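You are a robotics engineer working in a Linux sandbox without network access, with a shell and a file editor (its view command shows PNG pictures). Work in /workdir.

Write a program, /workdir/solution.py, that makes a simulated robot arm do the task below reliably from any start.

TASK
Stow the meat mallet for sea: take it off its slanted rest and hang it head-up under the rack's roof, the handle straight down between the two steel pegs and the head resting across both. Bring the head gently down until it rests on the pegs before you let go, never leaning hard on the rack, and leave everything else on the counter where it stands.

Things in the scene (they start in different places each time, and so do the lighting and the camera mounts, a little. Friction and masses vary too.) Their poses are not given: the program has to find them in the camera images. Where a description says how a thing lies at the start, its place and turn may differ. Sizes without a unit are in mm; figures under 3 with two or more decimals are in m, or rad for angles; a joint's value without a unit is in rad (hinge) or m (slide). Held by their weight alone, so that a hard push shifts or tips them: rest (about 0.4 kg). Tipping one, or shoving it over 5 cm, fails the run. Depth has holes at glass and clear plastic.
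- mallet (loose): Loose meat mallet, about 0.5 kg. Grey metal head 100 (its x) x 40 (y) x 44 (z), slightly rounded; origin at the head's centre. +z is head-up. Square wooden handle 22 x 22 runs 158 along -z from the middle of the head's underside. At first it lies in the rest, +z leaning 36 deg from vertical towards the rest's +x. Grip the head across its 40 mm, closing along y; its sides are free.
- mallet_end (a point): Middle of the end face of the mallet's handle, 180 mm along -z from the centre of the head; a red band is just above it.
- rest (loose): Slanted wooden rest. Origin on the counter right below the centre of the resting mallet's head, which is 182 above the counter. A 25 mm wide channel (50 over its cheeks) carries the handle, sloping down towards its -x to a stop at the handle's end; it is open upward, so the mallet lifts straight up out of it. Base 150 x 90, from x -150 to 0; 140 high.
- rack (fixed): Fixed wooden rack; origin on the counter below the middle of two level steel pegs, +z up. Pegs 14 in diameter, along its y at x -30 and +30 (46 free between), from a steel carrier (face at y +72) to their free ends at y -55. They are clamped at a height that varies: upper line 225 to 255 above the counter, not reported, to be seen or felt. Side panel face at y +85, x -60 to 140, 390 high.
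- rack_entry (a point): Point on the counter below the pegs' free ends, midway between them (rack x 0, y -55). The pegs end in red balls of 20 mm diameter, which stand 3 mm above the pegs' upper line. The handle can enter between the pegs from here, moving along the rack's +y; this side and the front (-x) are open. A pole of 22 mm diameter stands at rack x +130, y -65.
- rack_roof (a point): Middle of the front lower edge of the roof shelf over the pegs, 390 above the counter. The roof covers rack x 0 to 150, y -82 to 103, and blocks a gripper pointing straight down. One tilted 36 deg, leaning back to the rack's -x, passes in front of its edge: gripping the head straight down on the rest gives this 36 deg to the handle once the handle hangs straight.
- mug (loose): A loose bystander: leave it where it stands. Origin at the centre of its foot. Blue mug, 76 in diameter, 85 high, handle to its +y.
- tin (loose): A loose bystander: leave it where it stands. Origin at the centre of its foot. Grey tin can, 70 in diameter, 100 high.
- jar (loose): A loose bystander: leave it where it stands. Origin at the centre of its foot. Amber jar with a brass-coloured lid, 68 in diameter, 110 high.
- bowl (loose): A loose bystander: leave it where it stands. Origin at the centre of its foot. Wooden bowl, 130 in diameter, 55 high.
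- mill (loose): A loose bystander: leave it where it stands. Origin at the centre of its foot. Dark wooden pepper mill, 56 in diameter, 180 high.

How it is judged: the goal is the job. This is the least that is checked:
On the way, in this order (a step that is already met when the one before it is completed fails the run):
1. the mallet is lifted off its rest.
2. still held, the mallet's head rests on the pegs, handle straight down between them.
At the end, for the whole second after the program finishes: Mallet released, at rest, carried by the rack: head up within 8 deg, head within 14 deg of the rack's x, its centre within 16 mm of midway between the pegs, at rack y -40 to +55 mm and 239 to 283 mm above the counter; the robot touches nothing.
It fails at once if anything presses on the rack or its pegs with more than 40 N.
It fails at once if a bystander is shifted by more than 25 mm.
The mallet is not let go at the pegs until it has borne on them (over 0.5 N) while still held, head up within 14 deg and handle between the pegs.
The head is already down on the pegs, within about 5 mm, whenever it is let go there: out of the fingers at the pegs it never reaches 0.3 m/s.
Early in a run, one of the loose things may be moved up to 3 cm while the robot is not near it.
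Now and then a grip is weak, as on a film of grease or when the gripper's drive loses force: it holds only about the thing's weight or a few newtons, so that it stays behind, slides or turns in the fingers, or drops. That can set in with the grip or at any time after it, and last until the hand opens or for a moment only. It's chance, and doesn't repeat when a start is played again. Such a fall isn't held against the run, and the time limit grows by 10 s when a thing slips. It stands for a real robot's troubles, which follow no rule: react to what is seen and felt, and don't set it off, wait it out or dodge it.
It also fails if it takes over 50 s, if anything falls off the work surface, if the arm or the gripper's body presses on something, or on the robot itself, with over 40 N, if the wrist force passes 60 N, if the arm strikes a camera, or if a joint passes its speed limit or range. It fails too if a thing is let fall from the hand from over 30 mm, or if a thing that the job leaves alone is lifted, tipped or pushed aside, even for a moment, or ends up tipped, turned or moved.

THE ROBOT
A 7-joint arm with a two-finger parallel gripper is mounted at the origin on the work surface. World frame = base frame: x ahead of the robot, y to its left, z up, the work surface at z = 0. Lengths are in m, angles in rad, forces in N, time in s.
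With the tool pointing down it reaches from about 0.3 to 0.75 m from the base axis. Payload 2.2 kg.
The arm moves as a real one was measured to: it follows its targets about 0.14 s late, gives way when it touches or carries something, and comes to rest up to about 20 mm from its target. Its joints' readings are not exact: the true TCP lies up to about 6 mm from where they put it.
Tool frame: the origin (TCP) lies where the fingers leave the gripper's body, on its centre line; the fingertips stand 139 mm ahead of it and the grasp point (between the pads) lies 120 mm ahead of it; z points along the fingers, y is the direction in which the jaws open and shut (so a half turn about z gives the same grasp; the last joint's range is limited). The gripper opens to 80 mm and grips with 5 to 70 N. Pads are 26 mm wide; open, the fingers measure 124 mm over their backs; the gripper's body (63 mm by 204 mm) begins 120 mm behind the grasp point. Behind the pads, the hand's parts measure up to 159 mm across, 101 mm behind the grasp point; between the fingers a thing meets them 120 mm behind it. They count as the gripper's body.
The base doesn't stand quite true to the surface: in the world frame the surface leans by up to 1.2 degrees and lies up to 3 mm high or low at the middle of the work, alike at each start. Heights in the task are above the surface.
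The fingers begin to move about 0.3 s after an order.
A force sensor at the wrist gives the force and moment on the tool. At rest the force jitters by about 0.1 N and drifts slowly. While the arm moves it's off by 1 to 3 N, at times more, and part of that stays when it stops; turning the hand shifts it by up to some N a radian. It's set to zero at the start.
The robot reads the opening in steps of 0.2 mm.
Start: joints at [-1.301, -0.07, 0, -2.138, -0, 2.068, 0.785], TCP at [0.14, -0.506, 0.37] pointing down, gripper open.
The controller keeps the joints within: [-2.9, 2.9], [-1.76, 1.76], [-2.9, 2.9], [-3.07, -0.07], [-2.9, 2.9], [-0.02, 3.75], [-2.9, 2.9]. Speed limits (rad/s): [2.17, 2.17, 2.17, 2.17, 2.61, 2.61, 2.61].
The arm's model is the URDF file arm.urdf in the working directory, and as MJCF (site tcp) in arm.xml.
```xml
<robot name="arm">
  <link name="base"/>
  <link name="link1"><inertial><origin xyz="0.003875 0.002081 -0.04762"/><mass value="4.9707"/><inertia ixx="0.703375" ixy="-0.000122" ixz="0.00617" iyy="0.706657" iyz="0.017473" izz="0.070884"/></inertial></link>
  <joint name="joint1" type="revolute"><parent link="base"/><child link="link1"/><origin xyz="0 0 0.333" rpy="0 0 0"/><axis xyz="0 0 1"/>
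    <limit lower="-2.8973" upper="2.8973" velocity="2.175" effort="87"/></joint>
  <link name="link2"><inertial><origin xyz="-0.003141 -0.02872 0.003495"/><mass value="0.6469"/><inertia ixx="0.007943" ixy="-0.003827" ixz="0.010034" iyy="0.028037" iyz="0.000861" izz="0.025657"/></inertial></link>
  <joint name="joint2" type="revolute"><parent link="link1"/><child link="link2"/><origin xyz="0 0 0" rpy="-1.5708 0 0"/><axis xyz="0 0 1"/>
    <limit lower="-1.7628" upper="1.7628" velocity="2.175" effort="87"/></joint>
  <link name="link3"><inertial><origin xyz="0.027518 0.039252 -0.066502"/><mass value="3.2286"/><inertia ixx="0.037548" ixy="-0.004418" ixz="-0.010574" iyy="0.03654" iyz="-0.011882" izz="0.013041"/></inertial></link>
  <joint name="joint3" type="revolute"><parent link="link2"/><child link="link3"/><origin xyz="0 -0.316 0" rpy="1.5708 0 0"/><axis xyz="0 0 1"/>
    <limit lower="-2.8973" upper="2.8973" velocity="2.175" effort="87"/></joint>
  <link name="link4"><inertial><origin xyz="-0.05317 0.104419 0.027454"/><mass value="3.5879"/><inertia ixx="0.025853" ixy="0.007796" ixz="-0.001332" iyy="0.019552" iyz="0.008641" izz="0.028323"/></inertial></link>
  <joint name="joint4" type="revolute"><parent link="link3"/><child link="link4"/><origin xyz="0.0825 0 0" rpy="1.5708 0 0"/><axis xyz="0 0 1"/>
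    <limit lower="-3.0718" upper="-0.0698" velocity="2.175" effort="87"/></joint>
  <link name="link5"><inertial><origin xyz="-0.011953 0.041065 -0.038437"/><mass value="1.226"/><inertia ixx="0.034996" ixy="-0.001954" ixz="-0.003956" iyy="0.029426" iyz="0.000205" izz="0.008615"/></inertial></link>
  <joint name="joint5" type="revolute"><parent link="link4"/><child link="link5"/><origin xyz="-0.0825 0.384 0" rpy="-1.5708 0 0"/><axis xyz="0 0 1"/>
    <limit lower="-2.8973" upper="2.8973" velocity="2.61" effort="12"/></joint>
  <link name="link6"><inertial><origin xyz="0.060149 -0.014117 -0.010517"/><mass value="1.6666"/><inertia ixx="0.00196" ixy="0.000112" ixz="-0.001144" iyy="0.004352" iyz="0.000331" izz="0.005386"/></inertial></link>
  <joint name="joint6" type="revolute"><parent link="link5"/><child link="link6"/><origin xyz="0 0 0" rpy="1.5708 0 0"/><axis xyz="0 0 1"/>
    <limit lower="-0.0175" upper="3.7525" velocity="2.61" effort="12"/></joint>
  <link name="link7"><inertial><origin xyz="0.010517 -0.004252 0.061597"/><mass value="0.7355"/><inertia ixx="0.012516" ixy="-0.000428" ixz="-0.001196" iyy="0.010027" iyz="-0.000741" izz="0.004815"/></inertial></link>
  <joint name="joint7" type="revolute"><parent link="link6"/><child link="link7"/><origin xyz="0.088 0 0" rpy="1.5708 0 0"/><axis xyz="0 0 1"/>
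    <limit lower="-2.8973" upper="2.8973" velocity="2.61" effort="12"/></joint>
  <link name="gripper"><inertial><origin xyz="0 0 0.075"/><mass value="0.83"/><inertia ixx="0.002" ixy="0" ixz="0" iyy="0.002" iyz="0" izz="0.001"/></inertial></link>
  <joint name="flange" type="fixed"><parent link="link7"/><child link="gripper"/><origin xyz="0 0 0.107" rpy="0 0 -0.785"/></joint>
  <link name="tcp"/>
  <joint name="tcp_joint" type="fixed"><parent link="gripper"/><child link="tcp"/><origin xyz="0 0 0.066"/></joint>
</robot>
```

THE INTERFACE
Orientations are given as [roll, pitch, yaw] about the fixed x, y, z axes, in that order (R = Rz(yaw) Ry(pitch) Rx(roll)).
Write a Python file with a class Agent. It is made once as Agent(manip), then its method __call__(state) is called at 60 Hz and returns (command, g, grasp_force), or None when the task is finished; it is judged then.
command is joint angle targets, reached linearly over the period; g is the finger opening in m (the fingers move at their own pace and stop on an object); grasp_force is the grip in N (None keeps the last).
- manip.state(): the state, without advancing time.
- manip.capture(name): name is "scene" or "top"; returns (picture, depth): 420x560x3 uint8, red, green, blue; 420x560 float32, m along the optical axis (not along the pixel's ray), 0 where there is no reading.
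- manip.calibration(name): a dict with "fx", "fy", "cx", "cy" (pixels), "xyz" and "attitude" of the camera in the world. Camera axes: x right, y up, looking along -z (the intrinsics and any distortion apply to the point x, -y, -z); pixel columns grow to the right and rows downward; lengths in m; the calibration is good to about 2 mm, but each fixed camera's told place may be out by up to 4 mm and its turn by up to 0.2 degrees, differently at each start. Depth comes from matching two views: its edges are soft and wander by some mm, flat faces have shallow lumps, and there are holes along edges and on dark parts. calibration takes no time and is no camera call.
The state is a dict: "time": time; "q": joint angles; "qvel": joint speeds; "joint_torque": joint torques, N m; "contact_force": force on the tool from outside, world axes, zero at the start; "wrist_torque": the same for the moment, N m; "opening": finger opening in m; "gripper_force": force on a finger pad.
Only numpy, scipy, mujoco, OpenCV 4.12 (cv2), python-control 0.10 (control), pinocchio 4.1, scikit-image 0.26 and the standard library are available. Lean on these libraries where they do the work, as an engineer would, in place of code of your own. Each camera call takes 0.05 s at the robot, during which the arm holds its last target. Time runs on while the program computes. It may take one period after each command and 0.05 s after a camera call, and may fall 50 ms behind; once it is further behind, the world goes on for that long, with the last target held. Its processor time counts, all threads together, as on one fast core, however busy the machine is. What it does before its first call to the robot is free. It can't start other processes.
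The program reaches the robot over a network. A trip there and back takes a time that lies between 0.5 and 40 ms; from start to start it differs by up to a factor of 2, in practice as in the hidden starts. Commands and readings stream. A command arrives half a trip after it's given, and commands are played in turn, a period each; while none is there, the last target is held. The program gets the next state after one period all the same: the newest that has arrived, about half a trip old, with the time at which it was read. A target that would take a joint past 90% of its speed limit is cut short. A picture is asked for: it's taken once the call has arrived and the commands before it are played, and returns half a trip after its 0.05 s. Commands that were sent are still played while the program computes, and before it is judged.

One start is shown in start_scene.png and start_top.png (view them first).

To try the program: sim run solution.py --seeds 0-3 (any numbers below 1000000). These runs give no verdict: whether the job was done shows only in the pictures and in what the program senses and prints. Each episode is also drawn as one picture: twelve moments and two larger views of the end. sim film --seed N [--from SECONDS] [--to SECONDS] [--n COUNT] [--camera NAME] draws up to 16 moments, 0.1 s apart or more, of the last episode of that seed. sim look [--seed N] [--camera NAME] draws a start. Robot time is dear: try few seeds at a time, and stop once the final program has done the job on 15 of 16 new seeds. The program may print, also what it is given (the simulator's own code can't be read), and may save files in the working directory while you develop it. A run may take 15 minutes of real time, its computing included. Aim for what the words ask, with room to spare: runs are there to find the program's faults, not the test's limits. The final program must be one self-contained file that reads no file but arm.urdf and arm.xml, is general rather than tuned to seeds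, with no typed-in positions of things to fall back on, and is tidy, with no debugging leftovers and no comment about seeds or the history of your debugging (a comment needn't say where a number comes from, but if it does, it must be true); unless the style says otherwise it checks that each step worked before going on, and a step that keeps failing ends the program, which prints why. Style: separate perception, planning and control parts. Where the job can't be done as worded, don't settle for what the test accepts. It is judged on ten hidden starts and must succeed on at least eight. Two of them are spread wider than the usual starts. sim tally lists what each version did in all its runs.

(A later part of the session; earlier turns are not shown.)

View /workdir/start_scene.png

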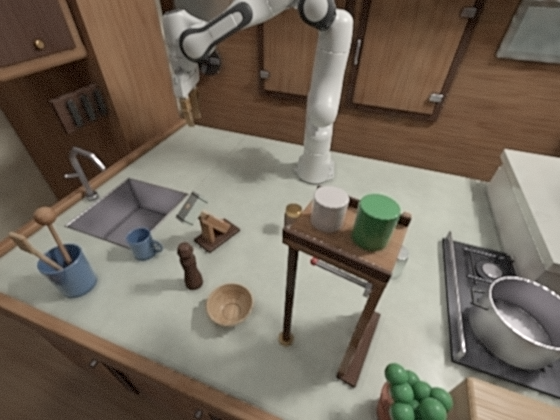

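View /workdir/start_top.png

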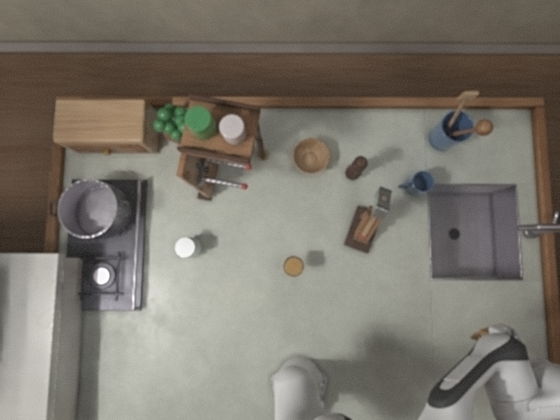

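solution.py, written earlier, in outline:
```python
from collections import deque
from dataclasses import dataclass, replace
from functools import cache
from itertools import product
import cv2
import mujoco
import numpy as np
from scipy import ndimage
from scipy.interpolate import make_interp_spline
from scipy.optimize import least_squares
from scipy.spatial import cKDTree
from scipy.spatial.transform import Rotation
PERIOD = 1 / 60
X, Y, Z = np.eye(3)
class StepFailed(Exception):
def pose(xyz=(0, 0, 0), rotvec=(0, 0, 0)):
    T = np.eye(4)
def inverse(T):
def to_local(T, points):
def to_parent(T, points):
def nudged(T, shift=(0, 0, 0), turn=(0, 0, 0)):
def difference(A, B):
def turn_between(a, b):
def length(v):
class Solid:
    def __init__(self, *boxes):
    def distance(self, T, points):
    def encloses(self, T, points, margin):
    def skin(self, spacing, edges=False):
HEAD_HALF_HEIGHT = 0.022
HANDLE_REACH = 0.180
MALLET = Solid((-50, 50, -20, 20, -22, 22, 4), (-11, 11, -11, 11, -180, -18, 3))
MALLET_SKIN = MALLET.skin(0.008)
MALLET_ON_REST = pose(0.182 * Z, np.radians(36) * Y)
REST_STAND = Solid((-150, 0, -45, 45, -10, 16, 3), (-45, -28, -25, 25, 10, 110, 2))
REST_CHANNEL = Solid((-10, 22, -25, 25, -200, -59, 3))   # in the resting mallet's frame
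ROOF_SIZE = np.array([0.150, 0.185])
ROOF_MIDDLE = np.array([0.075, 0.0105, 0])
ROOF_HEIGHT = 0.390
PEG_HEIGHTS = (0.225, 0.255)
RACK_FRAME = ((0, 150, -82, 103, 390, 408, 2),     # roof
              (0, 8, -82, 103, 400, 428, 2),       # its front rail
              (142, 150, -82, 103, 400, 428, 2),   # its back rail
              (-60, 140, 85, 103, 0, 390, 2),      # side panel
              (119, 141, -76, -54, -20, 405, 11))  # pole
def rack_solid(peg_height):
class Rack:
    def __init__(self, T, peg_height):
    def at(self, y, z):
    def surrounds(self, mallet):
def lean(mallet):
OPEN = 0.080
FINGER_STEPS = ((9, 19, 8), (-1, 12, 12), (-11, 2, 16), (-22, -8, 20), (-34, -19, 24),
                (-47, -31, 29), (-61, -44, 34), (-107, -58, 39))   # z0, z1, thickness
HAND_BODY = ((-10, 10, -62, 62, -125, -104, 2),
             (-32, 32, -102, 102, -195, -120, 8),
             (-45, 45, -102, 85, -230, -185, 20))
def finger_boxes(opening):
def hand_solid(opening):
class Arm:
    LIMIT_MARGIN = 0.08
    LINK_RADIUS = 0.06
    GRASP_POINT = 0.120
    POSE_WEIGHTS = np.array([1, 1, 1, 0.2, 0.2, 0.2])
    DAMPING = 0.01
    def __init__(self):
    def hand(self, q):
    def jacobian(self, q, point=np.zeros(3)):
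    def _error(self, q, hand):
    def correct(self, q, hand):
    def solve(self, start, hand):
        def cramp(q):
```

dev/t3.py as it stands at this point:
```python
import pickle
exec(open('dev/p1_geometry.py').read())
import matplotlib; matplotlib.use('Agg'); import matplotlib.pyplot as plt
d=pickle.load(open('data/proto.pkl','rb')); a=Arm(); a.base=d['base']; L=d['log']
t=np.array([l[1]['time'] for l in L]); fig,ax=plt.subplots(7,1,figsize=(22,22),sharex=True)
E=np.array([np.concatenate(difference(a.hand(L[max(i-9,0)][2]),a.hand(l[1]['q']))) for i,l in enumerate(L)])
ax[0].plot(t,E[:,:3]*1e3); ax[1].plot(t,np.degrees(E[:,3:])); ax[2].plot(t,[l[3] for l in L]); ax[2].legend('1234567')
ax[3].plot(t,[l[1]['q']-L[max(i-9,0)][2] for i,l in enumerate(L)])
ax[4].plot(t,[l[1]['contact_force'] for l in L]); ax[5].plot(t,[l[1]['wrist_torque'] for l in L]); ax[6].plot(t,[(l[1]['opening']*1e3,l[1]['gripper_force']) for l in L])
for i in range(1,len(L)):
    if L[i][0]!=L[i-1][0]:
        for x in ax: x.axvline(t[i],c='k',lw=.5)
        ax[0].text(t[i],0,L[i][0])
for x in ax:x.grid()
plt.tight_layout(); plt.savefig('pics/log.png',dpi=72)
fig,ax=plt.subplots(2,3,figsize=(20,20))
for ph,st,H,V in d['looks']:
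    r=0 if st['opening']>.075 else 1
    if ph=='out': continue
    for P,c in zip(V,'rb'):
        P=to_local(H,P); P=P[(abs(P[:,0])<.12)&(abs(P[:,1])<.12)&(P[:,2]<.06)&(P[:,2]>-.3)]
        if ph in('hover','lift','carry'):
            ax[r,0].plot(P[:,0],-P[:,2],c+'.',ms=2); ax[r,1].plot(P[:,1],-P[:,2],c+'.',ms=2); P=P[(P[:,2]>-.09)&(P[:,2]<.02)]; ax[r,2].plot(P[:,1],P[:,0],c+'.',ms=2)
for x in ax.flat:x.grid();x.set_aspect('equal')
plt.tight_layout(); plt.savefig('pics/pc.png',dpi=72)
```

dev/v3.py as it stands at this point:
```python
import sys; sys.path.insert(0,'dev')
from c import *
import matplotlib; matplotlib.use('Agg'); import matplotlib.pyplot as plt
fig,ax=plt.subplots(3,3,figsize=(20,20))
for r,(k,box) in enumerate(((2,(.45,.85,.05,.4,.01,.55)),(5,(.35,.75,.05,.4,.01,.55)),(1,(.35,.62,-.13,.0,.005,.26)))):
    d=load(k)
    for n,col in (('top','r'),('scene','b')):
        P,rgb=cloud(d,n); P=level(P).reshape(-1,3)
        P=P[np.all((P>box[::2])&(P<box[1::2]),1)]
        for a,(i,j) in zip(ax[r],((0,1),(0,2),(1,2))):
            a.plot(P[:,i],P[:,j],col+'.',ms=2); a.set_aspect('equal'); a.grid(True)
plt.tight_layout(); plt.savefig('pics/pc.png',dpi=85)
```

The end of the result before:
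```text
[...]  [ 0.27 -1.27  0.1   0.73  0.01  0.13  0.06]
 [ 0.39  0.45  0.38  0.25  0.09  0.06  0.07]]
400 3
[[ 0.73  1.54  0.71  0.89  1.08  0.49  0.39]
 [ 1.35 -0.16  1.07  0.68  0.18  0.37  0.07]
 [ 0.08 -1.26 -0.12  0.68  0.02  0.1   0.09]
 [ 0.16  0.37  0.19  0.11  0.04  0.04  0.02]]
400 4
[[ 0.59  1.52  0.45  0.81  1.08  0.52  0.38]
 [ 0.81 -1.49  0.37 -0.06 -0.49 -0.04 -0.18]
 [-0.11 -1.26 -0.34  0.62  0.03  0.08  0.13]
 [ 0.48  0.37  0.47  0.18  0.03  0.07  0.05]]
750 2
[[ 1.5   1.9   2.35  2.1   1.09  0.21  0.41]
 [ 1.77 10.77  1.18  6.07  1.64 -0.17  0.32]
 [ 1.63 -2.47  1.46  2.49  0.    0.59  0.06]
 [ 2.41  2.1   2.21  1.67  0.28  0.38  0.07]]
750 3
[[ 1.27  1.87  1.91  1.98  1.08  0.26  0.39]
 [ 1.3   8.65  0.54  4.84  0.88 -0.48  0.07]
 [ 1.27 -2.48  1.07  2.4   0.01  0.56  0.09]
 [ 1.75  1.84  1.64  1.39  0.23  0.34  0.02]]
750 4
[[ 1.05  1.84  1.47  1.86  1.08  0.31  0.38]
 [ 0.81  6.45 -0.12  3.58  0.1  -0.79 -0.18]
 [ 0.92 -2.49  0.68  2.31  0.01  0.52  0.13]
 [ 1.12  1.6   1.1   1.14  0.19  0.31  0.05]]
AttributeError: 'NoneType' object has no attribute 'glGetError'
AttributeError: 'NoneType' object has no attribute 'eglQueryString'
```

```bash
cd /workdir; sed -i 's/FRICTION = np.array(.*/FRICTION = np.array([0.6, 1.25, 0.6, 0.75, 0.9, 0.4, 0.33])/' dev/p4_control.py; cat dev/p[1-5]_*.py > solution.py
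cat > dev/mock.py <<'E'
"""My own rough stand-in of the cell, for offline tests."""
import os; os.environ['OPENBLAS_NUM_THREADS']='1'
import sys,time,io,contextlib,traceback,pickle,numpy as np,mujoco,cv2
from scipy.spatial.transform import Rotation as Rot
cv2.setNumThreads(1)
sys.path.insert(0,'/workdir'); sys.dont_write_bytecode=True
import solution as S
CAL=pickle.load(open('data/s0.pkl','rb'))
def box(b,x=''):
    b=np.array(b[:6])/1e3; return '<geom type="box" pos="%f %f %f" size="%f %f %f" %s/>'%(*((b[::2]+b[1::2])/2),*((b[1::2]-b[::2])/2),x)
class World:
    def __init__(s,seed,wide=1.):
        r=s.r=np.random.default_rng(seed); U=lambda a,b:(a+b)/2+wide*r.uniform(-1,1)*(b-a)/2
        while True:
            s.rk=rk=(U(.47,.68),U(.15,.31),U(-.2,.2)); s.h=h=r.uniform(.225,.255); s.rs=rs=(U(.47,.6),U(-.3,-.05),U(-.7,.3))
            if rk[1]-rs[1]>.22: break
        R=S.pose((*rk[:2],0),rk[2]*S.Z); s.R=R; M=S.pose((*rs[:2],0),rs[2]*S.Z); by=''
        placed=[]
        for rad,hh,c in ((.065,.055,(.72,-.05)),(.028,.18,(.69,-.19)),(.034,.11,(.43,.04)),(.035,.1,(.42,.33)),(.038,.085,(.63,-.37))):
            for k in range(999):
                p=np.array([[*(c+r.normal(0,.02+k*.002,2)),.02]]); l=S.to_local(R,p)[0]
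                if S.rack_solid(h).distance(R,p)[0]>rad+.02 and np.hypot(l[0],max(abs(l[1])-.05,0))>rad+.03 and S.Solid((-150,50,-45,45,0,99,1)).distance(M,p)[0]>rad+.025 and all(np.linalg.norm(p-q)>.12 for q in placed): break
            placed.append(p); by+='<body name="by%d" pos="%f %f %f"><freejoint/><geom type="cylinder" size="%f %f" mass=".25"/></body>'%(len(placed),*p[0,:2],hh/2,rad,hh/2)
        Mm=M@S.MALLET_ON_REST; qq=Rot.from_matrix(Mm[:3,:3]).as_quat(scalar_first=True)
        x=open('arm.xml').read()
        fing=''.join('<body name="f%d" gravcomp="1"><joint name="f%d" type="slide" axis="0 %d 0" range="0 .04" armature="1"/>'%(i,i,sd)+''.join(box((-13,13,*sorted((0 if k<4 else sd*.5,sd*t)),z0,z1),'mass=".005" contype="2" conaffinity="1" condim="4" friction="1 .005" priority="1" solref=".005 1"') for k,(z0,z1,t) in enumerate(S.FINGER_STEPS)).replace('<geom','<geom')+'</body>' for i,sd in enumerate((1,-1)))
        C='contype="2" conaffinity="1" mass="0"'
        x=x.replace('<site name="tcp" pos="0 0 0.066"/>','<site name="tcp" pos="0 0 0.066"/><body name="hand" pos="0 0 .186">'+box((-22,22,-102,102,-200,-122),C)+'<geom type="cylinder" fromto="0 0 -.2 0 0 -.34" size=".045" %s/>'%C+fing+'</body>')
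        for j,ft in ((1,'0 0 -.25 0 0 0'),(3,'0 0 -.3 0 0 0'),(4,'0 0 0 -.08 .1 0'),(5,'0 0 -.26 0 .06 0'),(6,'0 0 0 .08 0 0')):
            x=x.replace('<joint name="joint%d"'%j,'<geom type="capsule" fromto="%s" size=".052" %s/><joint name="joint%d"'%(ft,C,j))
        for j,f in enumerate(np.array([.73,1.54,.71,.89,1.08,.49,.39])*r.uniform(.75,1.25,7)):
            x=x.replace('name="joint%d"'%(j+1),'name="joint%d" frictionloss="%f" damping=".6" solreffriction=".004 1" solimpfriction=".999 .999 .001"'%(j+1,f)).replace('name="link%d"'%(j+1),'name="link%d" gravcomp="1"'%(j+1))
        x=x.replace('name="gripper"','name="gripper" gravcomp="1"')
        x=x.replace('</worldbody>','<geom type="box" pos=".3 0 -.05" size=".62 1 .05" friction=".6"/>'+by+
          '<body name="rack" pos="%f %f 0" euler="0 0 %f">'%rk+''.join(map(box,S.RACK_FRAME))+box((-45,45,72,85,h*1e3-25,h*1e3+10))+'<geom type="cylinder" pos=".075 -.03 .44" size=".028 .03"/><geom type="cylinder" pos=".075 .05 .445" size=".032 .038"/>'+
          ''.join('<geom type="capsule" fromto="%f -.055 %f %f .08 %f" size=".007" friction=".5"/><geom type="sphere" pos="%f -.055 %f" size=".01"/>'%((a,h-.007)*3) for a in(-.03,.03))+'</body>'
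          '<body name="rest" pos="%f %f 0" euler="0 0 %f"><freejoint/>'%rs+box((-150,0,-45,45,0,16),'mass=".3"')+box((-45,-28,-25,25,16,98),'mass=".03"')+'<body pos="0 0 .182" euler="0 .6283 0">'+''.join(box(b,'mass=".02"') for b in((11,22,-25,25,-190,-45),(-9,11,12.5,25,-190,-59),(-9,11,-25,-12.5,-190,-59),(-12,11,-25,25,-192,-180)))+'</body></body>'
          '<body name="mallet" pos="%f %f %f" quat="%f %f %f %f"><freejoint/>'%(*Mm[:3,3],*qq)+box((-50,50,-20,20,-22,22),'mass="%f"'%r.uniform(.35,.55))+box((-11,11,-11,11,-180,-22),'mass=".06"')+'</body></worldbody><equality><joint joint1="f0" joint2="f1" solref=".004 1"/></equality><option timestep="%f" integrator="implicitfast" cone="elliptic" impratio="10" noslip_iterations="2"/><default><geom friction=".5" solref=".008 1"/></default>'%(1/600))
        s.m=mujoco.MjModel.from_xml_string(x); s.d=mujoco.MjData(s.m); s.d.qpos[:9]=[-1.301,-.07,0,-2.138,0,2.068,.785,.04,.04]
        s.off=r.normal(0,.004,7); s.cmd=s.d.qpos[:7]+s.off; s.queue=[s.cmd]*int(r.integers(1,4)); s.gq=[(.08,60)]*35; s.fb=r.normal(0,.5,3); s.fn=np.zeros(3); s.F=np.zeros(3)
        s.cam={n:(CAL[n+'_cal']['xyz']+r.uniform(-.003,.003,3),(Rot.from_rotvec(r.uniform(-.002,.002,3))*Rot.from_euler('xyz',CAL[n+'_cal']['attitude'])).as_matrix()) for n in('top','scene')}
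        s.cache={}; s.spent=0; s.peak={}; s.weak=lambda w:None; s.gf=0; s.fg=[g for g in range(s.m.ngeom) if s.m.body(s.m.geom_bodyid[g]).name in('f0','f1')]
        mujoco.mj_forward(s.m,s.d); s.p0=s.d.xpos.copy(); s.vmax=0; s.last=(s.cmd,.08,60)
    def calibration(s,n): return CAL[n+'_cal']
    def state(s):
        return dict(time=s.d.time,q=s.d.qpos[:7]+s.off,qvel=s.d.qvel[:7]+s.r.normal(0,.001,7),contact_force=s.F+s.fb+s.fn,opening=round(s.d.qpos[7:9].sum()/2e-4)*2e-4,gripper_force=s.gf)
    def capture(s,n):
        t0=time.process_time(); c=CAL[n+'_cal']
        if n not in s.cache or np.abs(s.cache[n][0]-s.d.qpos).max()>2e-3:
            v,u=np.mgrid[:420,:560]; ray=np.stack([(u-c['cx'])/c['fx'],-(v-c['cy'])/c['fy'],-np.ones(u.shape)],-1).reshape(-1,3)@s.cam[n][1].T
            nr=np.linalg.norm(ray,axis=1); N=len(ray); dist=np.zeros(N); gid=np.zeros(N,np.int32)
            kw=dict(m=s.m,d=s.d,pnt=s.cam[n][0],vec=(ray/nr[:,None]).ravel(),geomgroup=None,flg_static=1,bodyexclude=-1,geomid=gid,dist=dist,nray=N,cutoff=5)
            try: mujoco.mj_multiRay(**kw)
            except TypeError: mujoco.mj_multiRay(normal=None,**kw)
            s.cache[n]=(s.d.qpos.copy(),np.where(dist>0,dist/nr,2.5).reshape(420,560).astype('f4'))
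        z=s.cache[n][1]; b=cv2.GaussianBlur(z,(3,3),.6); edge=abs(b-z)>.02; z=np.where(edge&(s.r.random(z.shape)<.7),z,b)
        z=z+z*z*(s.r.normal(0,.0016,z.shape)+cv2.resize(s.r.normal(0,.0008,(42,56)),(560,420))); z[edge&(s.r.random(z.shape)<.3)]=0
        for i in range(4): s.step(*s.last)
        s.spent+=time.process_time()-t0
        return None,z.astype('f4')
    def step(s,cmd,g,f):
        m,d=s.m,s.d; s.last=(cmd,g,f); s.queue.append(np.array(cmd)); new=s.queue.pop(0); s.gq.append((g,f)); g,f=s.gq.pop(0); J=np.zeros((6,m.nv)); gb=m.body('gripper').id
        w=s.weak(s); m.geom_friction[s.fg,:2]=np.array([1,.005])*(.9 if w is None else w*m.body('mallet').mass[0]*9.81/2/f)
        for k in range(10):
            mujoco.mj_jacBody(m,d,J[:3],J[3:],gb); j=J[:,:7]; e=s.cmd+(new-s.cmd)*(k+1)/10-s.off-d.qpos[:7]; v=d.qvel[:7]
            d.qfrc_applied[:7]=np.array([40,30,50,25,35,25,10])*e-np.array([4,6,5,5,3,2,1])*v+j.T@(np.array([400]*3+[15]*3)*(j@e)-np.array([37]*3+[2]*3)*(j@v))+[0,1.,0,-.6,0,0,0]
            m.dof_damping[7:9]=f/.05; d.qfrc_applied[7:9]=f*np.clip(((g if g else -.01)-d.qpos[7:9].sum())/.004,-1,1); mujoco.mj_step(m,d)
        s.cmd=new; F=np.zeros(3); o=np.zeros(6); pk={}; gf=0
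        for i,c in enumerate(d.contact):
            mujoco.mj_contactForce(m,d,i,o); fw=c.frame.reshape(3,3).T@o[:3]; a,b=[m.body(m.body_rootid[m.geom_bodyid[x]]).name for x in c.geom]
            F+=fw*((b=='link1')-(a=='link1')); key=tuple(sorted((a,b))); pk[key]=pk.get(key,0)+fw*(1 if a<b else -1)
            if key==('link1','mallet'): gf+=o[0]/2
        s.F=F; s.gf=gf; s.now=pk
        for k,v in pk.items():
            if k not in(('link1','mallet'),('rest','world')) and not(k[0][:2]=='by' and k[1]=='world'): s.peak[k]=max(s.peak.get(k,0),np.linalg.norm(v))
        s.fn=.6*s.fn+s.r.normal(0,.08+min(.8,np.linalg.norm(d.qvel[:7])),3); s.vmax=max(s.vmax,abs(d.qvel[:7]).max())
def episode(a):
    seed,wide,mode=a; out=io.StringIO(); log=[]
    with contextlib.redirect_stdout(out):
        w=World(seed,wide); r=np.random.default_rng(seed+999); ev=dict(delay=r.choice([0,r.uniform(0,8),r.uniform(0,4)]),level=r.uniform(.5,1.4),dur=r.choice([99,r.uniform(.1,.6)]),t=None,done=False)
        def weak(s):
            if ev['t'] is None and s.gf>5: ev['t']=s.d.time
            if ev['t'] is None: return
            if s.gq[0][0]>0: ev['done']=True
            if not ev['done'] and 0<=s.d.time-ev['t']-ev['delay']<ev['dur']: return ev['level']
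        if mode=='slip': w.weak=weak
        ag=S.Agent(w); cpu=0
        if os.environ.get('HOOK'): exec(open(os.environ['HOOK']).read(),dict(S=S,w=w,ag=ag,np=np,ev=ev,seed=seed))
        try:
            while w.d.time<60:
                t=time.process_time(); w.spent=0; c=ag(w.state()); dt=time.process_time()-t-w.spent
                if c is None: break
                for i in range(int(dt*60)): w.step(*w.last); cpu+=1/60
                w.step(*c); ct=ag.control; log.append((w.d.time,*S.difference(ag.arm.hand(ct.references[0]),ct.hand)[0],*w.F))
        except Exception: print(traceback.format_exc())
        T=w.d.time
        for i in range(60): w.step(*w.last)
        b=w.d.body('mallet'); p=S.to_local(w.R,b.xpos); ok=abs(p[0])<.016 and -.04<p[1]<.055 and abs(p[2]-w.h-.022)<.004 and b.xmat[8]>.99
        mv=lambda n:np.linalg.norm(w.d.body(n).xpos-w.p0[w.m.body(n).id])*1e3
    pickle.dump(np.array(log),open('data/mock.pkl','wb'))
    return '%s seed %d T %.1f cpu %.1f pos %s rack %s rest %s moved rest %.0f by %.0f v %.2f %s %s\n%s'%('OK  ' if ok and T<60 else 'FAIL',seed,T,cpu,(p*1e3).round(0),np.round(w.rk,2),np.round(w.rs,2),mv('rest'),max(mv('by%d'%i) for i in range(1,6)),w.vmax,{'-'.join(k):round(v) for k,v in w.peak.items()},'slip@%.1f x%.2f %.1fs'%(ev['delay'],ev['level'],ev['dur']) if mode=='slip' else '',''.join('      '+l+'\n' for l in out.getvalue().splitlines() if 'hangs on' not in l or not ok))
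if __name__=='__main__':
    from multiprocessing import Pool
    seeds=eval(sys.argv[1])
    with Pool(4) as p:
        for o in p.imap(episode,[(k,float(sys.argv[2]),sys.argv[3]) for k in seeds]): print(o,end='',flush=True)
E
time python dev/mock.py 'range(8)' 1 none
```

```text
OK   seed 0 T 18.8 cpu 1.2 pos [  0. -15. 247.] rack [ 0.6   0.19 -0.18] rest [ 0.58 -0.07 -0.09] moved rest 0 by 0 v 1.23 {'mallet-rest': 6, 'mallet-rack': 8} 
OK   seed 1 T 18.9 cpu 1.0 pos [ -0. -15. 275.] rack [ 0.58  0.3  -0.14] rest [ 0.51 -0.19  0.13] moved rest 2 by 0 v 1.27 {'mallet-rest': 7, 'mallet-rack': 8} 
OK   seed 2 T 20.1 cpu 1.2 pos [ -0. -16. 250.] rack [0.52 0.2  0.13] rest [ 0.55 -0.12 -0.51] moved rest 0 by 0 v 1.23 {'mallet-rest': 5, 'mallet-rack': 7} 
OK   seed 3 T 18.4 cpu 1.0 pos [  2. -14. 264.] rack [0.49 0.19 0.12] rest [ 0.48 -0.19 -0.22] moved rest 0 by 0 v 1.24 {'mallet-rest': 6, 'mallet-rack': 6} 
OK   seed 4 T 18.0 cpu 1.2 pos [  1. -24. 249.] rack [0.67 0.23 0.19] rest [ 0.55 -0.21  0.1 ] moved rest 0 by 0 v 1.15 {'mallet-rest': 5, 'mallet-rack': 7} 
OK   seed 5 T 17.9 cpu 1.0 pos [  0. -15. 256.] rack [0.64 0.28 0.01] rest [ 0.48 -0.2  -0.29] moved rest 0 by 0 v 1.23 {'mallet-rest': 6, 'mallet-rack': 8} 
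OK   seed 6 T 18.5 cpu 1.0 pos [ -1. -15. 258.] rack [ 0.58  0.2  -0.05] rest [ 0.6  -0.14 -0.03] moved rest 0 by 0 v 1.25 {'mallet-rest': 8, 'mallet-rack': 8} 
OK   seed 7 T 18.4 cpu 1.0 pos [  0. -17. 254.] rack [0.6  0.29 0.11] rest [ 0.51 -0.08 -0.69] moved rest 1 by 0 v 1.23 {'mallet-rest': 6, 'mallet-rack': 6} 

real	0m11.865s
user	0m43.625s
sys	0m0.409s
```

```bash
cd /workdir; cat > dev/wrap.py <<'E'


import pickle as _pk, time as _tm
np.set_printoptions(precision=1,suppress=True,linewidth=200)
_Agent=Agent; _best=Scene._best; _sup=[0]
def _b(s,sight,searches):
    m=_best(s,sight,searches); _sup[0]=sight.support(m); return m
Scene._best=_b
class _Rec:
    def __init__(s,m): s.m=m; s.frames=[]
    def state(s): return s.m.state()
    def calibration(s,n): return s.m.calibration(n)
    def capture(s,n):
        f=s.m.capture(n); s.frames.append((n,f[1])); return f
class Agent(_Agent):
    def __init__(s,m):
        s.rec=_Rec(m); super().__init__(s.rec); s.log=[]; s.looks=[]
    def _look(s):
        g=s.grip; t=_tm.process_time(); old=s.scene.mallet
        s.looks.append((s.control.state,len(s.rec.frames),g and (g.pose,g.width),s.scene.mallet,s.scene.clutter,s.arm.base))
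        yield from super()._look()
        m=inverse(s.scene.rack.pose)@s.scene.mallet; d=difference(s.control.hand@inverse(g.pose) if g else old,s.scene.mallet)
        print('%.1f look sup %.2f'%(s.control.state['time'],_sup[0]),'off',difference(s.scene.base,s.arm.base)[0]*1e3,'m',(m[:3,3]-s.scene.rack.seat_height*Z)*1e3,np.degrees(difference(pose(),m)[1]),'d',d[0]*1e3,np.degrees(d[1]),'F',s.control.force)
    def __call__(s,st):
        c=super().__call__(st); k=s.control
        s.log.append((st,k.references[0],k.command))
        if c is None or 49<st['time']<49.02:
            name='data/run_%d.pkl'%round(s.eyes.calibrations['top']['xyz'][0]*1e6); print(name,'rack',s.scene.rack.pose[:2,3]*1e3,round(s.scene.rack.seat_height,3))
            _pk.dump(dict(log=s.log,looks=s.looks,frames=s.rec.frames,cal=s.eyes.calibrations),open(name,'wb'))
        return c
E
cat > dev/plot.py <<'E'
import pickle,sys; sys.path.insert(0,'.'); sys.dont_write_bytecode=True
from solution import *
import matplotlib; matplotlib.use('Agg'); import matplotlib.pyplot as plt
fs=sys.argv[1:]; fig,AX=plt.subplots(4,len(fs),figsize=(22,14),sharex='col',squeeze=False); a=Arm()
for f,ax in zip(fs,AX.T):
    L=pickle.load(open(f,'rb'))['log']; t=[l[0]['time'] for l in L]
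    ax[0].plot(t,[difference(a.hand(l[1]),a.hand(l[0]['q']))[0]*1e3 for l in L]); ax[1].plot(t,[a.hand(l[0]['q'])[:3,3] for l in L])
    ax[2].plot(t,[l[0]['contact_force'] for l in L]); ax[3].plot(t,[(l[0]['opening']*1e3,l[0]['gripper_force']) for l in L])
    for x in ax:x.grid()
plt.tight_layout(); plt.savefig('pics/log.png',dpi=70)
E
cat solution.py dev/wrap.py > logged.py; sim run logged.py --seeds 3-6
```

```text
seed 3: ran (19.5 s, 1.02 s of it while the program computed)
  peaks (forces smoothed over 0.04 s; joint_speed as a share of its limit): {'wrist_N': 9.72, 'joint_speed': 0.47}
  printed:
    3.3 look sup 0.79 off [-3.3  3.6  5.8] m [ -69.2 -451.2  -79. ] [-4.3 35.8 13.2] d [-0.3  0.3  0. ] [ 0.  -0.  -1.2] F [-1.  -0.1 -0.2]
    7.7 look sup 0.75 off [-3.3  3.6  5.8] m [ -67.  -450.4   97.6] [-3.1 36.3 16.3] d [ 1.3  0.5 -1.8] [1.5 0.2 2.5] F [-1.1 -0.1 -5.9]
    11.0 look sup 0.83 off [-3.3  3.6  5.8] m [  -4.1 -152.6   16.2] [-0.2  0.8 -3.5] d [-3.1 -2.1 -2.4] [-0.2  0.6 -3.4] F [-0.7  0.1 -6.2]
    15.9 look sup 0.79 off [-3.3  3.6  5.8] m [  0.5 -17.9   1.3] [-0.3 -0.6  1.8] d [-1.3 -1.9  0.7] [-0.3 -0.1  1.8] F [-1.4 -0.1 -1.8]
    18.2 look sup 0.79 off [-3.3  3.6  5.8] m [  0.6 -17.1   0.5] [-1.1 -0.2  1.4] d [ 0.1  0.8 -0.8] [-0.8  0.4 -0.4] F [-0.7  0.1 -0.4]
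     18.2 s: the mallet hangs on the pegs
    data/run_422769.pkl rack [624.8 151.8] 0.261
seed 4: ran (19.45 s, 1.05 s of it while the program computed)
  peaks (forces smoothed over 0.04 s; joint_speed as a share of its limit): {'wrist_N': 8.1, 'joint_speed': 0.6}
  printed:
    3.4 look sup 0.80 off [-6.7  4.   4.4] m [-119.7 -428.1  -78.1] [  6.4  35.6 -19.8] d [ 0.8 -0.3  0. ] [-0.   0.   0.5] F [ 1.8 -0.5  0.2]
    8.2 look sup 0.75 off [-6.9  3.8  5.2] m [-117.1 -428.1  100. ] [  7.   33.2 -18.7] d [ 0.3  0.3 -4.6] [ 0.4 -2.6  0.7] F [ 1.8 -0.6 -4.4]
    10.9 look sup 0.85 off [-6.9  3.8  5.2] m [  -3.3 -152.1   14.6] [-0.  -0.2 -2.1] d [-2.3 -3.3 -4.4] [-0.3 -0.2 -2.1] F [ 1.5 -0.6 -4.5]
    15.9 look sup 0.78 off [-6.9  3.8  5.2] m [  2.3 -16.6   0.9] [ 1.9 -0.4  2.5] d [-0.9 -1.3  0.5] [1.8 0.4 2.4] F [ 0.7 -1.   0.9]
    18.1 look sup 0.76 off [-6.9  3.8  5.2] m [  2.5 -14.5  -0.3] [0.5 0.1 2. ] d [-0.1  2.1 -1.1] [-1.5  0.3 -0.6] F [ 1.7 -0.7  0.2]
     18.1 s: the mallet hangs on the pegs
    data/run_413999.pkl rack [634.5 161.4] 0.26
seed 5: stopped at 50.00 s: out of time (50.0 s, 4.89 s of it while the program computed)
  peaks (forces smoothed over 0.04 s; joint_speed as a share of its limit): {'wrist_N': 10.63, 'joint_speed': 0.58}
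  printed:
    3.6 look sup 0.77 off [-4.9  3.9  6.1] m [  40.1 -292.5  -69.3] [  4.   35.9 -12.2] d [-0.2 -0.1  0. ] [ 0.  -0.  -0.1] F [-1.7 -1.3 -0.5]
    7.9 look sup 0.75 off [-6.7  3.6 11.9] m [  40.7 -293.8  110.9] [  4.6  36.7 -10.4] d [ 1.8 -1.1 -7.1] [1.  0.3 1.2] F [-1.4 -1.2 -6.1]
    12.5 look sup 0.85 off [-6.7  3.6 11.9] m [  -6.9 -155.1   34.3] [ 2.4 -0.1 -2.9] d [-6.4 -4.2 -5.1] [ 2.4 -0.1 -2.7] F [-2.6 -1.6 -7.8]
    17.9 look sup 0.80 off [-6.7  3.6 11.9] m [  2.5 -18.8   3.1] [-3.7 -0.7 -0.5] d [-0.3 -3.  -1.5] [-3.7 -0.2 -0.4] F [-3.7 -2.2 -2.7]
     18.6 s: the arm can't make the move
    19.2 look sup 0.82 off [-6.7  3.6 11.9] m [  2.5 -15.6   1.9] [-0.6  0.1  1.7] d [-0.2  3.2 -1.2] [3.  1.1 2.1] F [-2.8 -1.8 -2.2]
    21.3 look sup 0.86 off [-6.7  3.6 11.9] m [  2.5 -15.8   1.7] [-0.7  0.3  1.6] d [-0.1 -0.2 -0.2] [-0.1  0.1 -0.1] F [-2.6 -2.  -2. ]
     23.8 s: the hand has met something and backed off
    24.5 look sup 0.82 off [-6.7  3.6 11.9] m [  2.5 -15.8   1.8] [-2.6 -0.1  0.7] d [-0.   0.   0.1] [-1.9 -0.5 -0.8] F [-2.8 -1.9 -2.1]
    27.6 look sup 0.84 off [-6.7  3.6 11.9] m [  2.6 -18.5   1.9] [ 0.6  0.2 -1.8] d [ 0.4 -2.7  0.1] [ 3.1  0.5 -2.6] F [-2.9 -1.9 -2.1]
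     30.2 s: the hand has met something and backed off
    31.0 look sup 0.79 off [-6.7  3.6 11.9] m [  2.6 -18.2   2.1] [-1.5  0.1 -2.3] d [-0.1  0.3  0.1] [-2.  -0.2 -0.4] F [-2.7 -1.6 -2.1]
    33.8 look sup 0.77 off [-6.7  3.6 11.9] m [  2.3 -18.3   2. ] [-1.8 -0.1 -2.6] d [-0.3 -0.2 -0.1] [-0.3 -0.2 -0.3] F [-2.8 -1.7 -2.2]
    38.1 look sup 0.79 off [-6.7  3.6 11.9] m [ -2.  -22.   13.8] [-0.2 -0.1 -2.4] d [-2.4 -4.6  0.1] [1.7 0.  0.1] F [-2.5 -1.7 -7.9]
    41.8 look sup 0.82 off [-6.7  3.6 11.9] m [  1.6 -18.5   2.5] [-1.4 -0.6 -2.5] d [-0.2 -2.6  1. ] [-1.4  0.1 -2.3] F [-3.6 -1.5 -1.9]
     42.4 s: the arm can't make the move
    43.0 look sup 0.82 off [-6.7  3.6 11.9] m [  1.4 -16.9   1.8] [-1.9 -0.1 -2. ] d [-0.3  1.5 -0.7] [-0.5  0.5  0.5] F [-2.9 -1.7 -2.3]
    45.2 look sup 0.83 off [-6.7  3.6 11.9] m [ -2.1 -10.9   1.7] [-0.1 -0.1 -3.2] d [-3.9  5.8 -0.1] [ 1.8  0.1 -1.2] F [-2.9 -1.7 -2. ]
    data/run_400382.pkl rack [477.9 190.9] 0.251
    49.5 look sup 0.73 off [-6.7  3.6 11.9] m [ -5.3 -18.8  13.4] [-2.  -0.  -6.1] d [-0.9 -6.7  0.3] [-1.7 -0.  -2.8] F [-2.8 -1.7 -7.9]
seed 6: ran (21.69 s, 1.52 s of it while the program computed)
  peaks (forces smoothed over 0.04 s; joint_speed as a share of its limit): {'wrist_N': 9.49, 'joint_speed': 0.49}
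  printed:
    3.4 look sup 0.78 off [-5.7  0.8 10.2] m [ 139.8 -560.2  -88.5] [-5.6 35.7 17.4] d [0.3 0.1 0. ] [-0.  -0.   0.5] F [-2.4 -0.8 -0.3]
    7.8 look sup 0.71 off [-5.7  0.8 10.2] m [ 139.8 -557.4   91.1] [-6.3 36.5 16.7] d [-0.8  2.8 -0.1] [-1.3  0.3 -0.4] F [-2.5 -0.8 -5.5]
    13.0 look sup 0.82 off [-5.7  0.8 10.2] m [  -5.7 -159.4   16.6] [-0.4 -0.9  2.1] d [-7.6 -6.3 -4.8] [-0.2 -0.5  2.3] F [-1.  -0.6 -6.5]
    18.0 look sup 0.84 off [-5.7  0.8 10.2] m [ -0.2 -25.5   2. ] [ 0.7  0.3 -1.1] d [-0.6  0.2  0.4] [ 0.8  0.7 -1.2] F [-2.  -0.5 -1.7]
    20.4 look sup 0.81 off [-5.7  0.8 10.2] m [ -0.3 -25.1   1.8] [ 0.1  0.2 -0.9] d [ 0.   0.4 -0.2] [-0.6 -0.1  0.2] F [-1.2 -0.3 -0.9]
     20.4 s: the mallet hangs on the pegs
    data/run_393766.pkl rack [479.5 300.5] 0.27
seed 3 drawn, picture: /workdir/pics/film_13_3.png
seed 4 drawn, picture: /workdir/pics/film_13_4.png
seed 5 drawn, picture: /workdir/pics/film_13_5.png
seed 6 drawn, picture: /workdir/pics/film_13_6.png
4 run
```

```bash
cd /workdir; python dev/plot.py data/run_422769.pkl data/run_400382.pkl
```

View /workdir/pics/log.png

View /workdir/pics/film_13_5.png

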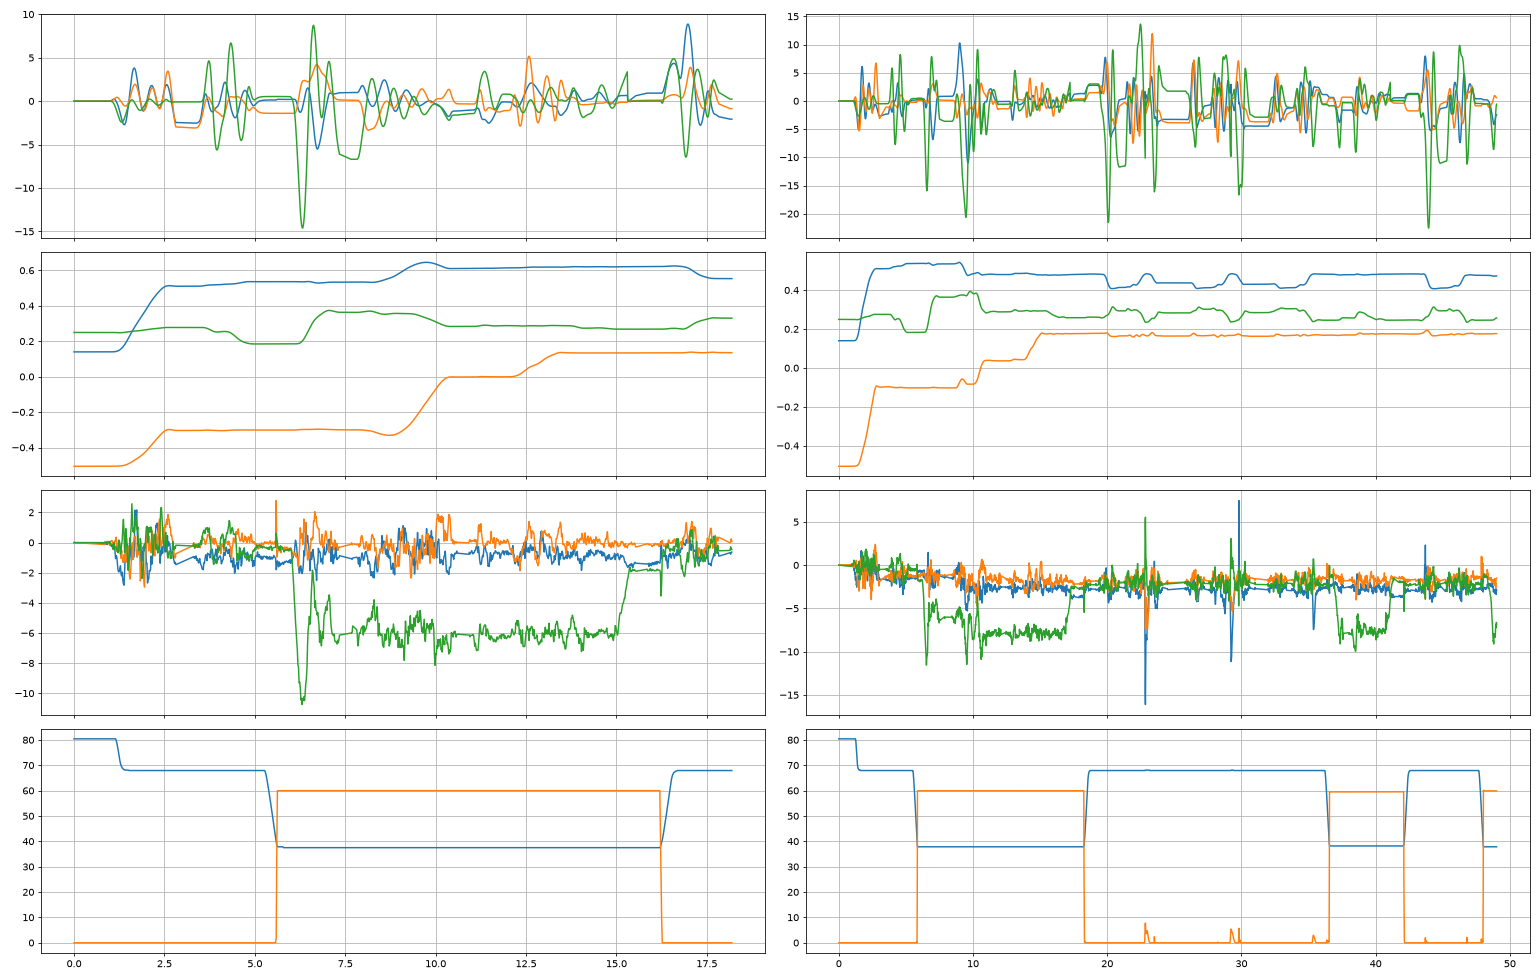

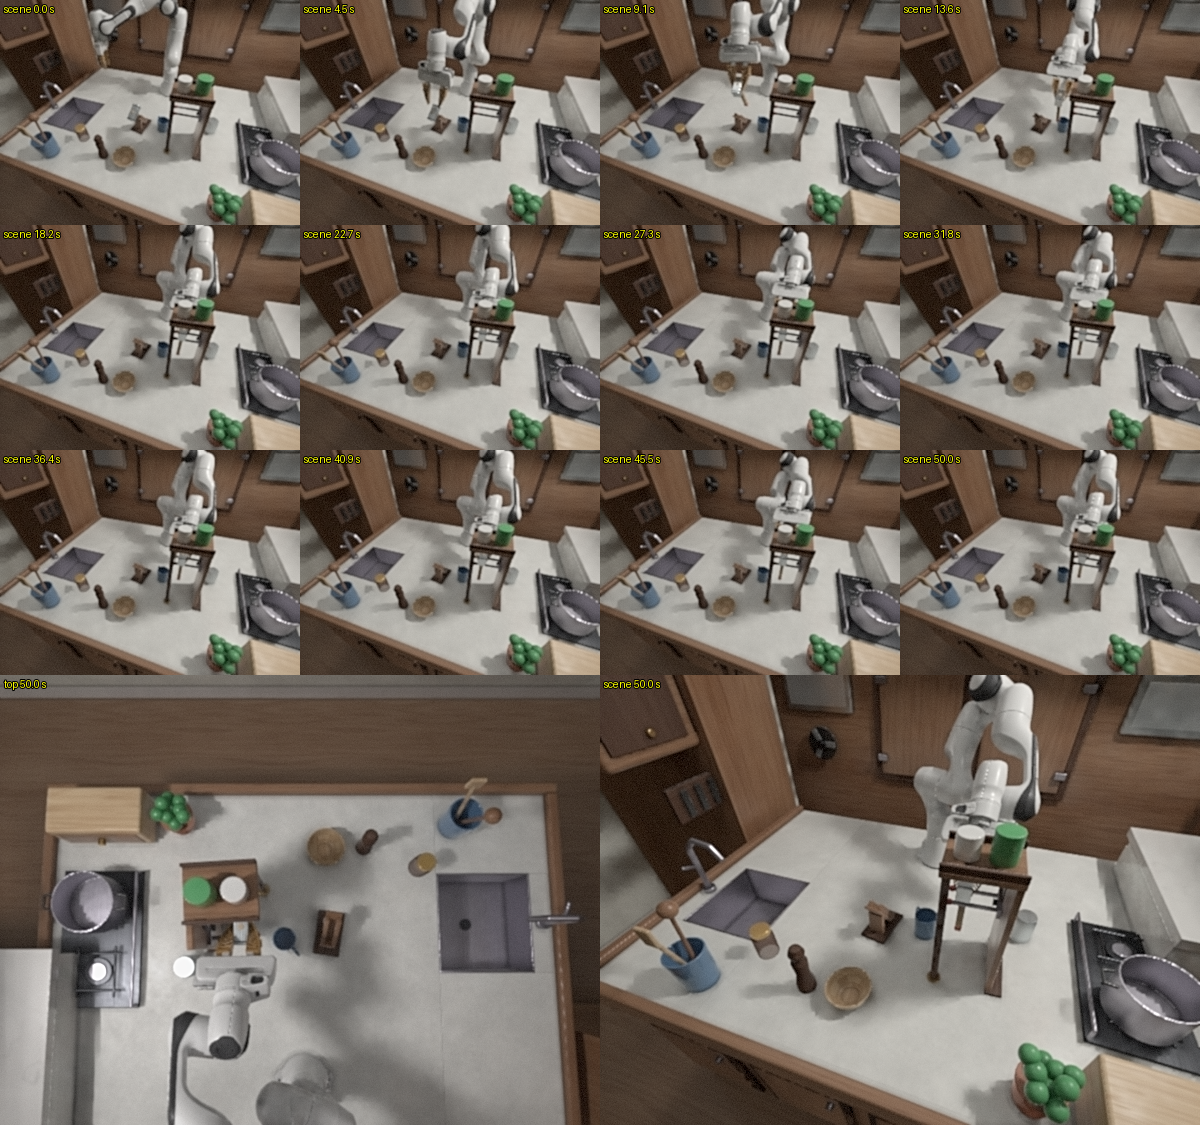

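```bash
cd /workdir; cat > dev/replay.py <<'E'
import os; os.environ['OPENBLAS_NUM_THREADS']='1'
import pickle,sys,glob,time; sys.path.insert(0,'.'); sys.dont_write_bytecode=True
from solution import *
np.set_printoptions(precision=1,suppress=True,linewidth=200)
class M:
    def __init__(s,d): s.d=d; s.i=0
    def calibration(s,n): return s.d['cal'][n]
    def capture(s,n): s.i+=1; assert s.d['frames'][s.i-1][0]==n; return None,s.d['frames'][s.i-1][1]
def load(f):
    d=pickle.load(open(f,'rb')); m=M(d); a=Arm(); return d,m,a,Scene(Eyes(m),a,d['log'][0][0])
E
cat > dev/t5.py <<'E'
from replay import *
import matplotlib; matplotlib.use('Agg'); import matplotlib.pyplot as plt
fig,ax=plt.subplots(4,4,figsize=(22,22))
for r,f in enumerate(sorted(glob.glob('data/run_*'))):
    d,m,a,sc=load(f)
    for c,k in enumerate((0,2)):
        st,m.i=d['looks'][k][:2]; s=sc.eyes.look(); H=a.hand(st['q'])
        for v,col in zip(s.views,'rb'):
            P=to_local(H,v.points); P=P[(abs(P[:,0])<.04)&(abs(P[:,1])<.12)&(P[:,2]<.03)&(P[:,2]>-.22)]
            ax[r,2*c].plot(P[:,1],-P[:,2],col+'.',ms=2); ax[r,2*c+1].plot(P[:,0],-P[:,2],col+'.',ms=2)
        for b in np.array(finger_boxes(st['opening'])+list(HAND_BODY))/1e3:
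            ax[r,2*c].add_patch(plt.Rectangle((b[2],-b[5]),b[3]-b[2],b[5]-b[4],fill=False)); ax[r,2*c+1].add_patch(plt.Rectangle((b[0],-b[5]),b[1]-b[0],b[5]-b[4],fill=False))
for x in ax.flat:x.set_aspect('equal')
plt.tight_layout(); plt.savefig('pics/pc.png',dpi=75)
E
python dev/t5.py
```

View /workdir/pics/pc.png

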